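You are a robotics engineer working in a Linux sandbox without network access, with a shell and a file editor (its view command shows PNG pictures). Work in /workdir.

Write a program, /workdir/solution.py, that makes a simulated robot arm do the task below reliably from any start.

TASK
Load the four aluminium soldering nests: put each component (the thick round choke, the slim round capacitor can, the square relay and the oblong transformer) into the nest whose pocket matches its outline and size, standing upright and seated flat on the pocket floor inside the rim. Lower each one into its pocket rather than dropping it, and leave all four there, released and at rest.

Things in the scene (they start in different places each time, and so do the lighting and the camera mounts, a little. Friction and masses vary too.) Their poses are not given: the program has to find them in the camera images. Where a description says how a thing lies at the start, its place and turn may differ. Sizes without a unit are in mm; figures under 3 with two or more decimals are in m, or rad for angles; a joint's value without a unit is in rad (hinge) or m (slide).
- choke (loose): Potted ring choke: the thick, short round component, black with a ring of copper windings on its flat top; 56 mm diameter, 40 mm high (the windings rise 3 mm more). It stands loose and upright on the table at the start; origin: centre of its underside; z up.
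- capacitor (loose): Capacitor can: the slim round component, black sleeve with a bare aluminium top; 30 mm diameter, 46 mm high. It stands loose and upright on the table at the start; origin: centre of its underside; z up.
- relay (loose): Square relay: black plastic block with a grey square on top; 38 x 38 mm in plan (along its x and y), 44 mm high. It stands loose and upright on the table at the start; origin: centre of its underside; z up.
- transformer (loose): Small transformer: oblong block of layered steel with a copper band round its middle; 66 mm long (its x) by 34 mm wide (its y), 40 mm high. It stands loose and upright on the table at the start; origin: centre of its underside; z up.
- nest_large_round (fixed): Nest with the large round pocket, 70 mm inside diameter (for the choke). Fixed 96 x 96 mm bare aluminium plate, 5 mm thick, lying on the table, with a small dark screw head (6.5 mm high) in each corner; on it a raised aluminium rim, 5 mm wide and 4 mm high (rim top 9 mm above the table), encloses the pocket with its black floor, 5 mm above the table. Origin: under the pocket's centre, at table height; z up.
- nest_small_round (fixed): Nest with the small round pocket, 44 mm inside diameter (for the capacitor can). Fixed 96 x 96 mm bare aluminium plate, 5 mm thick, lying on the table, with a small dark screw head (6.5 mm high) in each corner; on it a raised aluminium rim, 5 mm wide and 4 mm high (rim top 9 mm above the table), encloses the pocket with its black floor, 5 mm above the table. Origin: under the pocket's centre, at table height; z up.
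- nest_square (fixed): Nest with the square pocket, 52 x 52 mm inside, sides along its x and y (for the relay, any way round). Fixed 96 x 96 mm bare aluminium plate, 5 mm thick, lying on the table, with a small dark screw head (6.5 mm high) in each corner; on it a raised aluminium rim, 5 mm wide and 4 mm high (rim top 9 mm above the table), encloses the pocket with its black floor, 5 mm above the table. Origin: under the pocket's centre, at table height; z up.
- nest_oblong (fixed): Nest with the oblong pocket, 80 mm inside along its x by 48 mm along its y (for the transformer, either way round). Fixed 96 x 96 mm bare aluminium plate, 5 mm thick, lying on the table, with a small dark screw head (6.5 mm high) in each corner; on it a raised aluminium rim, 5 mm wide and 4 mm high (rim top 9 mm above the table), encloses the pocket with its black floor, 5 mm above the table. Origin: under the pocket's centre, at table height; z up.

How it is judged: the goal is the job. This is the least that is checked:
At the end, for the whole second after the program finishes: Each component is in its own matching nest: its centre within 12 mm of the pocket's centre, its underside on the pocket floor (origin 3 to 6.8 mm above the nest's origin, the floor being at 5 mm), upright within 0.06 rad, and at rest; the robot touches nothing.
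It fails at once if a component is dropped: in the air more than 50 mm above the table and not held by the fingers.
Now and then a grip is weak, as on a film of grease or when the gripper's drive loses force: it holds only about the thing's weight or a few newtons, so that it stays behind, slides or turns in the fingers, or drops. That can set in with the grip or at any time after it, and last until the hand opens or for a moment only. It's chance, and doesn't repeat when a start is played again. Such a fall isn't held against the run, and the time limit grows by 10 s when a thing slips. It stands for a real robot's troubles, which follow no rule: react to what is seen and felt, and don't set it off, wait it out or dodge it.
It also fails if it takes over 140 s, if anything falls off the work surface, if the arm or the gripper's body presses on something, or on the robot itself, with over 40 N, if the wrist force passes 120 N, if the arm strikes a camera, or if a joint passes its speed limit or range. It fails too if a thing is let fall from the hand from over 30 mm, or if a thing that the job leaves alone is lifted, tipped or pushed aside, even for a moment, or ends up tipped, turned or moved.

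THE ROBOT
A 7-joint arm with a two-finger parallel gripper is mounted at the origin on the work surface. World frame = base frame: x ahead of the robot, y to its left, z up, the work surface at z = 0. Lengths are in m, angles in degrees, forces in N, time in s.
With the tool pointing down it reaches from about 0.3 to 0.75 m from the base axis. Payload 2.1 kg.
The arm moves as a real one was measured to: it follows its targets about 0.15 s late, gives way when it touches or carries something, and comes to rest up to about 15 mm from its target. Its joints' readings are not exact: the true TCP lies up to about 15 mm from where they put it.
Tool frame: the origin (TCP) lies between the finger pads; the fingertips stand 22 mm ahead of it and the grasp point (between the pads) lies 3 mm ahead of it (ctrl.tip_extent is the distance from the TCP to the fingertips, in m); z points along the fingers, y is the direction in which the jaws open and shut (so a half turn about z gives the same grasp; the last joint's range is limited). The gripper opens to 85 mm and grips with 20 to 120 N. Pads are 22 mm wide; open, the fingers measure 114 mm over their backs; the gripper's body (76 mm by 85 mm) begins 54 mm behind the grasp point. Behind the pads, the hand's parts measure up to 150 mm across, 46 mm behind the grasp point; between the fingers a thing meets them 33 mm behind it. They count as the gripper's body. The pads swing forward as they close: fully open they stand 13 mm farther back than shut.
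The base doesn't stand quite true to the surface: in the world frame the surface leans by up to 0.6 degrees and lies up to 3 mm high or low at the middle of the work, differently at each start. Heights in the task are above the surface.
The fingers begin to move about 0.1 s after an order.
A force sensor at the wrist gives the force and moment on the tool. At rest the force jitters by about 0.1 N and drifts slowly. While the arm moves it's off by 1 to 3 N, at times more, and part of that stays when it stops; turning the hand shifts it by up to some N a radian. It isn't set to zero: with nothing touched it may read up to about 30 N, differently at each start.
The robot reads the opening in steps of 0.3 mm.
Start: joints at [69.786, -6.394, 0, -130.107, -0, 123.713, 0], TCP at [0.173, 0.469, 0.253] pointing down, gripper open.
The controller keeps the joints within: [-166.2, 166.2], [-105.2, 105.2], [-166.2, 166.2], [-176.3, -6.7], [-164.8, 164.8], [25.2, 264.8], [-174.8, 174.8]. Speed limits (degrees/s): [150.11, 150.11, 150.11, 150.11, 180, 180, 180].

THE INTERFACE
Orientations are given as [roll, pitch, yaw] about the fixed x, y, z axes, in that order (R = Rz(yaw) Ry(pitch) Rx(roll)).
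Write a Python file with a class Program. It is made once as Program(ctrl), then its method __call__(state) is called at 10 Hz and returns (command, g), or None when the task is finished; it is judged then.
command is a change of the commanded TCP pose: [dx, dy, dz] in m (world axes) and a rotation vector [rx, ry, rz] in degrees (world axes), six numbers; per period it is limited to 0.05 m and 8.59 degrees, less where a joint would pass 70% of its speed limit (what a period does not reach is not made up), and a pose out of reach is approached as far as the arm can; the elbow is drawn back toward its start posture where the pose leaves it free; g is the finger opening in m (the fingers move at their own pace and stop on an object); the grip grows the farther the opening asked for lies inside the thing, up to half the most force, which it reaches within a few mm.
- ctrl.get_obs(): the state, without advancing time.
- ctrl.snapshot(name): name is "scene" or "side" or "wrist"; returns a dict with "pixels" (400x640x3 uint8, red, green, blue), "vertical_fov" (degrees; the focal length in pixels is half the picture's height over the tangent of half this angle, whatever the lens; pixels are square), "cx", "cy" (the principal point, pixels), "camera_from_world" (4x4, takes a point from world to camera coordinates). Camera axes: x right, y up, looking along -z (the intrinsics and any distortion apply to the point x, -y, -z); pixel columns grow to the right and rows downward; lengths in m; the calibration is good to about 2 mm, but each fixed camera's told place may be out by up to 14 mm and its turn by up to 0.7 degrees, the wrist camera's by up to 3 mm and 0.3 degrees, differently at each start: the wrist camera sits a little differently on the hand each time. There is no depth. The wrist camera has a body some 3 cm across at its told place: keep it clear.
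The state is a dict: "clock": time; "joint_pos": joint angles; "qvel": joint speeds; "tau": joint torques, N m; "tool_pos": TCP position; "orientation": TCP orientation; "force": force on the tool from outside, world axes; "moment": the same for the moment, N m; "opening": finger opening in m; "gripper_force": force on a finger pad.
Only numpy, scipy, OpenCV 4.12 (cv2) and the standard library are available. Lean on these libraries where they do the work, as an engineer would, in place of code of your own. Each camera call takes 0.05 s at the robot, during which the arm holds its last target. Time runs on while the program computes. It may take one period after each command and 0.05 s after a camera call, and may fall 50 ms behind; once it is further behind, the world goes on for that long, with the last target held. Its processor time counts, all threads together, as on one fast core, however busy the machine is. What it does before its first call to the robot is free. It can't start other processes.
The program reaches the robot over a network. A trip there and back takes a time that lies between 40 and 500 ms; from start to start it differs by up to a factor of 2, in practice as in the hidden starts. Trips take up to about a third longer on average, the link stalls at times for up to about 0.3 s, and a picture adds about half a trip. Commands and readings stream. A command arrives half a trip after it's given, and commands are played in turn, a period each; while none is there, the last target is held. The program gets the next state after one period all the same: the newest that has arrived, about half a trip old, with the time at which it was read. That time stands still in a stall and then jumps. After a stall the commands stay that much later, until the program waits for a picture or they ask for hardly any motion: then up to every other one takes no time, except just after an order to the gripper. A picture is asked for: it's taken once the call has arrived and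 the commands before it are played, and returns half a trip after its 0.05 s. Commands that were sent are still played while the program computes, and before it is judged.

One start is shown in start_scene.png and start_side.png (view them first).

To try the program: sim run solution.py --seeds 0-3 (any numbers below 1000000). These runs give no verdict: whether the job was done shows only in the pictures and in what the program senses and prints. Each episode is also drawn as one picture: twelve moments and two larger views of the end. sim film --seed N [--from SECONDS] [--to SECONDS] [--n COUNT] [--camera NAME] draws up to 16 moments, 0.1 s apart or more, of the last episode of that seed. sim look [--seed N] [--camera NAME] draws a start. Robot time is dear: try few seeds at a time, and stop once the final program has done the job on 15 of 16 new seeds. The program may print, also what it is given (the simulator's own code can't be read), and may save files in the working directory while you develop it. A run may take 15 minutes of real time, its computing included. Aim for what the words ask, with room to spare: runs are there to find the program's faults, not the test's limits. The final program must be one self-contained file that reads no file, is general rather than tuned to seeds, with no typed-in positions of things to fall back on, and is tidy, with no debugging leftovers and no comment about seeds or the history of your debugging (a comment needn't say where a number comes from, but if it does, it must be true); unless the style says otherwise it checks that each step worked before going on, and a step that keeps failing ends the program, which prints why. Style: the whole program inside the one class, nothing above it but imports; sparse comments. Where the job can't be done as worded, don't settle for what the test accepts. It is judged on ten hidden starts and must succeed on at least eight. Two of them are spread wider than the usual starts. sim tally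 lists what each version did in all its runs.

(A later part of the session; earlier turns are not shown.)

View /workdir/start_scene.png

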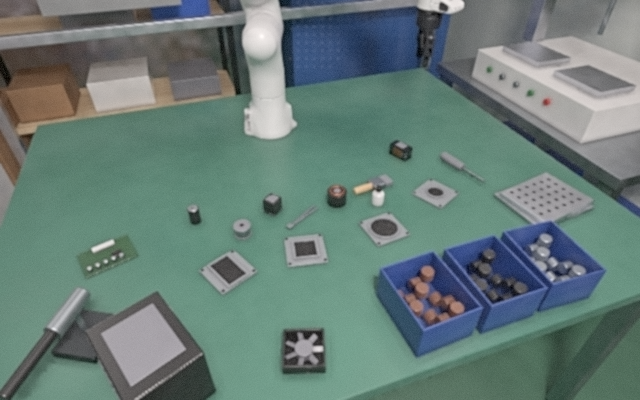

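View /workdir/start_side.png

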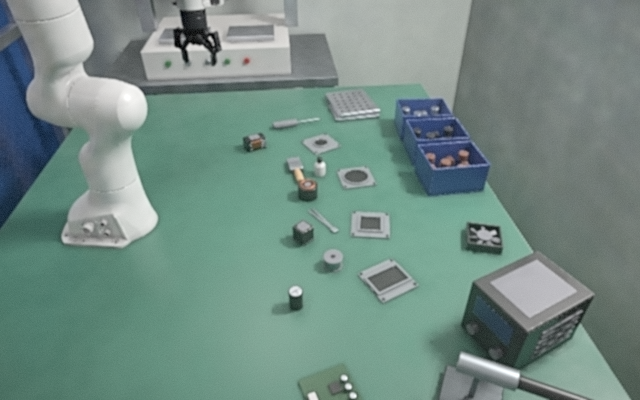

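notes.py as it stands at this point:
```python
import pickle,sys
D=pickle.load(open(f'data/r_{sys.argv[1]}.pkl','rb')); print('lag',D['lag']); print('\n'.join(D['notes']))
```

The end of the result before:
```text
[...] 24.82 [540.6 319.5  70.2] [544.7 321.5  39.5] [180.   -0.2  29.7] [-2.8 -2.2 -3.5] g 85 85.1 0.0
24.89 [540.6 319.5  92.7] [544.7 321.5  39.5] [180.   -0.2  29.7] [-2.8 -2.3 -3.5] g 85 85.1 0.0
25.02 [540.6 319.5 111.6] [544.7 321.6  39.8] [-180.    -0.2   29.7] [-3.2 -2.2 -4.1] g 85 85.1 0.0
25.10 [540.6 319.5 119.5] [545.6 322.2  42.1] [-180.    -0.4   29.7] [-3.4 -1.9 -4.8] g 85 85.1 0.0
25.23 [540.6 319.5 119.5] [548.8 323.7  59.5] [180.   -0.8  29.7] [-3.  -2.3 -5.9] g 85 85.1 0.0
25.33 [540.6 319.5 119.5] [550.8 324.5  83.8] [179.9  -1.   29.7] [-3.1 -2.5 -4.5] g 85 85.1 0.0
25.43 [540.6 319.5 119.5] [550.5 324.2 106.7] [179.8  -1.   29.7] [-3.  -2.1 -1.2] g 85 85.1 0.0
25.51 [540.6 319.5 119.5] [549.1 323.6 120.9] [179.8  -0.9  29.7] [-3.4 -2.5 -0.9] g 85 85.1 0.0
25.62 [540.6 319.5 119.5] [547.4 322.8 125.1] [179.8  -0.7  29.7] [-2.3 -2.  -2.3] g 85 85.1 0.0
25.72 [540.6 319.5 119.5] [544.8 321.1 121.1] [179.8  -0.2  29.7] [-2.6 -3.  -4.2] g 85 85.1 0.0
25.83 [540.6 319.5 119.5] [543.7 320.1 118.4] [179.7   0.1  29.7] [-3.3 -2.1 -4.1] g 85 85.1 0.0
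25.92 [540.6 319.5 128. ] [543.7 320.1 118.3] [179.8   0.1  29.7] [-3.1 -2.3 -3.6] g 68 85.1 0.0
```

```bash
cd /workdir; cat > fault.py <<'E'
Dev = Program
class Program(Dev):
    n = 0
    def touch_down(s, seat):
        s.n += 1
        if s.n in (1, 3, 5):
            seat = seat @ s.frame((0.011, 0, 0) if s.n != 3 else (0.004, 0.011, 0))
            yield from s.move(s.corrected(s.raised(seat, 0.012)), 0.1); yield from s.settle()
        s.say(f'touch {s.n}')
        return (yield from Dev.touch_down(s, seat))
    def clearance(s, part, pose, nest):
        g = Dev.clearance(s, part, pose, nest); s.say(f'gap {g*1e3:.1f}')
        return 0.005 if s.n in (3, 5) and s.state['gripper_force'] > 1 else g
E
(cat solution.py tail.py fault.py; echo "TAG=12") > dev_f.py; sim run dev_f.py --seeds 12; python3 notes.py 12 | cut -c1-140 | tail -70
```

```text
seed 12: ran (79.63 s, 2.85 s of it while the program computed)
  peaks (forces smoothed over 0.04 s; joint_speed as a share of its limit): {'wrist_N': 13.33, 'joint_speed': 0.51}
  printed:
      22.9 s  touch 1
      24.5 s  gap -2.1
      24.5 s  the choke did not go cleanly into its pocket
      27.3 s  touch 2
      28.9 s  gap 6.2
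      31.2 s  gap 4.6
      31.2 s  the choke is seated, 4.6 mm clear of the rim
      43.6 s  touch 3
      45.2 s  gap -5.7
      47.4 s  gap -0.9
      47.4 s  the relay is seated, -0.9 mm clear of the rim
      58.3 s  touch 4
      59.9 s  gap 6.7
      62.0 s  gap 6.4
      62.0 s  the capacitor is seated, 6.4 mm clear of the rim
      74.1 s  touch 5
      75.8 s  gap -2.5
      78.1 s  gap -0.3
      78.1 s  the transformer is seated, -0.3 mm clear of the rim
      78.1 s  all four components are seated
seed 12 drawn, picture: /workdir/pics/film_25_12.png
1 run
21.1 #8 choke_nest 1.00 at [522.6 289.3   4.9] d [-1.   1.8  0.5] tool [ 4.5 -2.1 76.9] tilt [-1.   1.2] yaw 116.4
22.1 #9 choke_marks 1.00 at [522.3 289.   25.5] d [-0.2 -0.   0.1] tool [ 1.8  0.7 38.2] tilt [-1.2 -1.2] yaw -14.4
22.1 #9 choke_nest 0.96 at [522.1 289.9   5.1] d [-0.5  0.6  0.2] tool [ 2.  -0.2 58.6] tilt [-1.   1.2] yaw 116.5
22.9 SAY touch 1
24.5 #10 choke_marks 1.00 at [530.1 294.1  11.4] d [ 0.  -0.   0.1] tool [ 1.8  0.7 38.1] tilt [-1.1 -0.8] yaw -15.4
24.5 #10 choke_nest 0.96 at [522.1 290.    5.4] d [-0.1  0.   0.3] tool [-7.2  0.7 44.1] tilt [-1.   1.1] yaw 116.4
24.5 SAY gap -2.1
24.5 SAY the choke did not go cleanly into its pocket
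26.3 #11 choke_marks 1.00 at [520.5 288.5  45. ] d [ 0. -0.  0.] tool [ 1.8  0.8 38.1] tilt [-0.8 -0.4] yaw -15.4
26.3 #11 choke_nest 1.00 at [522.6 289.4   5.5] d [ 0.5 -0.6  0.1] tool [ 4.6  0.8 77.6] tilt [-1.   1.1] yaw 116.4
27.3 #12 choke_marks 1.00 at [522.7 289.1  25.5] d [ 0.1  0.2 -0.2] tool [ 2.   0.6 38.2] tilt [-1.4 -1.2] yaw -14.7
27.3 #12 choke_nest 0.96 at [522.1 290.    5.3] d [-0.5  0.6 -0.2] tool [ 1.9 -0.4 58.4] tilt [-1.   1.1] yaw 116.5
27.3 SAY touch 2
28.9 #13 choke_marks 1.00 at [521.8 289.7  11.3] d [ 0.  -0.2  0.1] tool [ 1.9  0.9 38.1] tilt [-1.5 -1. ] yaw -14.8
28.9 #13 choke_nest 0.54 at [521.7 290.3   5.3] d [-0.4  0.4  0. ] tool [ 2.1  0.2 44.1] tilt [-1.   1.1] yaw 116.5
28.9 SAY gap 6.2
31.2 #14 choke 0.47 at [522.3 287.1  10.2] d [ 0.5 -2.6 -1.1] tool [  2.3   2.3 113. ] tilt [-1.2  0.1] yaw -14.2
31.2 #14 choke_marks 1.00 at [522.  286.9  10.5] d [ 0.2 -2.8 -0.9] tool [  2.    2.3 112.7] tilt [-0.9  0.3] yaw -14.9
31.2 #14 choke_nest 0.40 at [523.4 288.3   5.6] d [ 1.7 -2.   0.3] tool [  3.9   1.8 117.6] tilt [-1.5  1.3] yaw 116.3
31.2 SAY gap 4.6
31.2 SAY the choke is seated, 4.6 mm clear of the rim
33.6 #15 relay 1.00 at [424.6 234.6   2.4] d [-4.5  7.5 -3.7] tool [ -2.4 -10.3 101.3] tilt [-0.7  0.3] yaw 91.2
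40.4 #16 relay_marks 1.00 at [693.1  10.4  94.7] d [ 0.1 -1.3  0.7] tool [ 0.7  1.2 34.7] tilt [-2.9  1.2] yaw 73.9
40.4 #16 relay_nest 1.00 at [679.3  17.9   7.7] d [-1.7  3.4  1.5] tool [-16.1  -2.2 121.5] tilt [-0.7  0.3] yaw -15.4
41.7 #17 relay_marks 1.00 at [678.2  18.5  48.3] d [-0.2 -0.   0.2] tool [ 0.5  1.3 34.6] tilt [-1.1  0.8] yaw 74.9
41.7 #17 relay_nest 0.96 at [679.6  19.9   8.3] d [0.2 1.9 0.7] tool [ 1.9 -0.5 74.5] tilt [-0.7  0.3] yaw -15.1
42.7 #18 relay_marks 1.00 at [679.3  20.2  28.3] d [ 0.2  0.4 -0. ] tool [ 0.5  0.8 34.6] tilt [-2.   0.4] yaw 75.5
42.7 #18 relay_nest 0.95 at [679.4  20.7   8.7] d [-0.1  0.9  0.3] tool [ 0.6  0.3 54.3] tilt [-0.7  0.4] yaw -15.0
43.6 SAY touch 3
45.2 #19 relay_marks 1.00 at [679.    8.3  17.7] d [-0.7 -0.2  4.4] tool [-0.1  1.2 30.2] tilt [-2.5  1.2] yaw 75.3
45.2 #19 relay_nest 0.96 at [679.   21.3   8.3] d [-0.5  0.5 -0.3] tool [ -3.5 -11.3  39.6] tilt [-0.6  0.5] yaw -15.0
45.2 SAY gap -5.7
47.4 #20 relay 0.29 at [678.7   6.6  14.2] d [-0.3 -1.7 -3.5] tool [ -0.4   3.7 108.7] tilt [-0.   6.4] yaw 74.9
47.4 #20 relay_marks 1.00 at [678.8   6.7  14.1] d [-0.2 -1.6 -3.5] tool [ -0.3   3.6 108.8] tilt [-0.1  6.2] yaw 75.0
47.4 #20 relay_nest 1.00 at [679.5  18.2   8.1] d [ 0.5 -3.1 -0.3] tool [ -2.5  -7.7 114.8] tilt [-0.8  1.7] yaw -15.5
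47.4 SAY gap -0.9
47.4 SAY the relay is seated, -0.9 mm clear of the rim
50.2 #21 capacitor 0.96 at [430.7  -8.    6.8] d [-0.9  9.4  0.7] tool [ 8.6 -4.9 96.9] tilt [ 0.4 -0.2] yaw 1.3
56.0 #22 capacitor_marks 1.00 at [ 498.2 -248.4   93.6] d [ 1.2 -1.3 -1. ] tool [ 0.8  1.1 35.2] tilt [0.1 1.2] yaw -51.9
56.0 #22 capacitor_nest 1.00 at [ 489.4 -236.5    7.8] d [2.4 6.5 1.7] tool [-10.7 -10.  120.7] tilt [0.4 1.1] yaw 25.7
57.3 #23 capacitor_marks 1.00 at [ 485.8 -237.3   49.4] d [-0.6 -0.2  0.5] tool [ 0.2  1.3 34.8] tilt [1.7 0.7] yaw -51.9
57.3 #23 capacitor_nest 1.00 at [ 490.2 -234.8    8.1] d [0.8 1.6 0.2] tool [ 4.7 -2.  76. ] tilt [0.4 1.1] yaw 25.9
58.3 #24 capacitor_marks 1.00 at [ 490.1 -235.1   27.5] d [ 0.4  0.2 -0.3] tool [ 0.6  1.1 35.1] tilt [0.5 0.7] yaw -53.2
58.3 #24 capacitor_nest 1.00 at [ 490.4 -234.     8.1] d [0.3 0.8 0. ] tool [ 0.7 -0.1 54.5] tilt [0.3 1.2] yaw 25.9
58.3 SAY touch 4
59.9 #25 capacitor_marks 1.00 at [ 490.8 -233.6   14.6] d [ 0.1 -0.1 -0.1] tool [ 0.8  1.1 35.2] tilt [0.2 0.4] yaw -53.5
59.9 #25 capacitor_nest 0.92 at [ 490.5 -233.7    8.1] d [ 0.1  0.3 -0.1] tool [ 0.4  1.2 41.7] tilt [0.3 1.3] yaw 25.9
59.9 SAY gap 6.7
62.0 #26 capacitor 0.27 at [ 488.2 -235.6   16.3] d [-2.7 -2.   1.8] tool [ -0.7   8.3 107. ] tilt [0.8 0.6] yaw -53.4
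62.0 #26 capacitor_marks 1.00 at [ 488.1 -235.7   16.4] d [-2.8 -2.   1.8] tool [ -0.8   8.4 106.9] tilt [0.9 0.6] yaw -53.9
62.0 #26 capacitor_nest 1.00 at [ 489.8 -236.2    8. ] d [-0.7 -2.6 -0.1] tool [  1.    8.7 115.3] tilt [-0.   1.4] yaw 25.8
62.0 SAY gap 6.4
62.0 SAY the capacitor is seated, 6.4 mm clear of the rim
64.9 #27 transformer 0.97 at [523.4  66.    3.9] d [-1.6  6.4 -2.2] tool [-2.9 -5.2 99.2] tilt [-0.5  1.2] yaw 122.5
71.1 #28 transformer_marks 0.97 at [ 708.7 -188.6   94.7] d [-1.2 -0.8  1.7] tool [-0.5  1.1 34.3] tilt [-3.9  2.7] yaw 161.8
71.1 #28 transformer_nest 1.00 at [ 699.5 -178.5    8.8] d [1.7 3.  2.6] tool [-14.1  -7.3 119.7] tilt [-0.5  0.3] yaw -16.5
72.3 #29 transformer_marks 1.00 at [ 697.6 -180.8   48. ] d [-0.2  0.3  0.1] tool [-0.8  0.9 34.2] tilt [-2.   1.6] yaw 163.0
72.3 #29 transformer_nest 0.83 at [ 699.8 -176.7    9.7] d [0.3 1.8 0.9] tool [ 0.7 -4.2 72.4] tilt [-0.4  0.5] yaw -16.3
73.3 #30 transformer_marks 1.00 at [ 700.4 -177.3   29.1] d [ 1.1 -0.3 -0.8] tool [ 0.4  0.9 35. ] tilt [-3.7  1.3] yaw 164.0
73.3 #30 transformer_nest 0.78 at [ 700.  -176.     9.9] d [0.2 0.7 0.2] tool [-0.3 -0.4 54.2] tilt [-0.3  0.8] yaw -16.3
74.1 SAY touch 5
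75.8 #31 transformer_marks 0.97 at [ 709.  -178.5   15.8] d [-0.7 -0.1  0.4] tool [-0.3  1.1 34.6] tilt [-3.1  1.2] yaw 163.4
75.8 #31 transformer_nest 0.88 at [ 700.  -175.7   10. ] d [-0.   0.3  0. ] tool [-9.6  0.9 40.5] tilt [-0.2  0.9] yaw -16.3
75.8 SAY gap -2.5
78.1 #32 transformer 0.55 at [ 704.8 -179.6   16.6] d [-4.2 -1.1  0.8] tool [ -5.1   3.5 106.3] tilt [1.  0.2] yaw 163.3
78.1 #32 transformer_marks 1.00 at [ 705.8 -179.9   17. ] d [-3.2 -1.4  1.2] tool [ -4.1   3.5 106. ] tilt [-0.4  0.7] yaw 163.3
78.1 #32 transformer_nest 0.85 at [ 699.5 -178.7   10.1] d [-0.6 -3.   0.1] tool [-10.4   4.1 112.9] tilt [-0.3  1.9] yaw -16.6
78.1 SAY gap -0.3
78.1 SAY the transformer is seated, -0.3 mm clear of the rim
78.1 SAY all four components are seated
```

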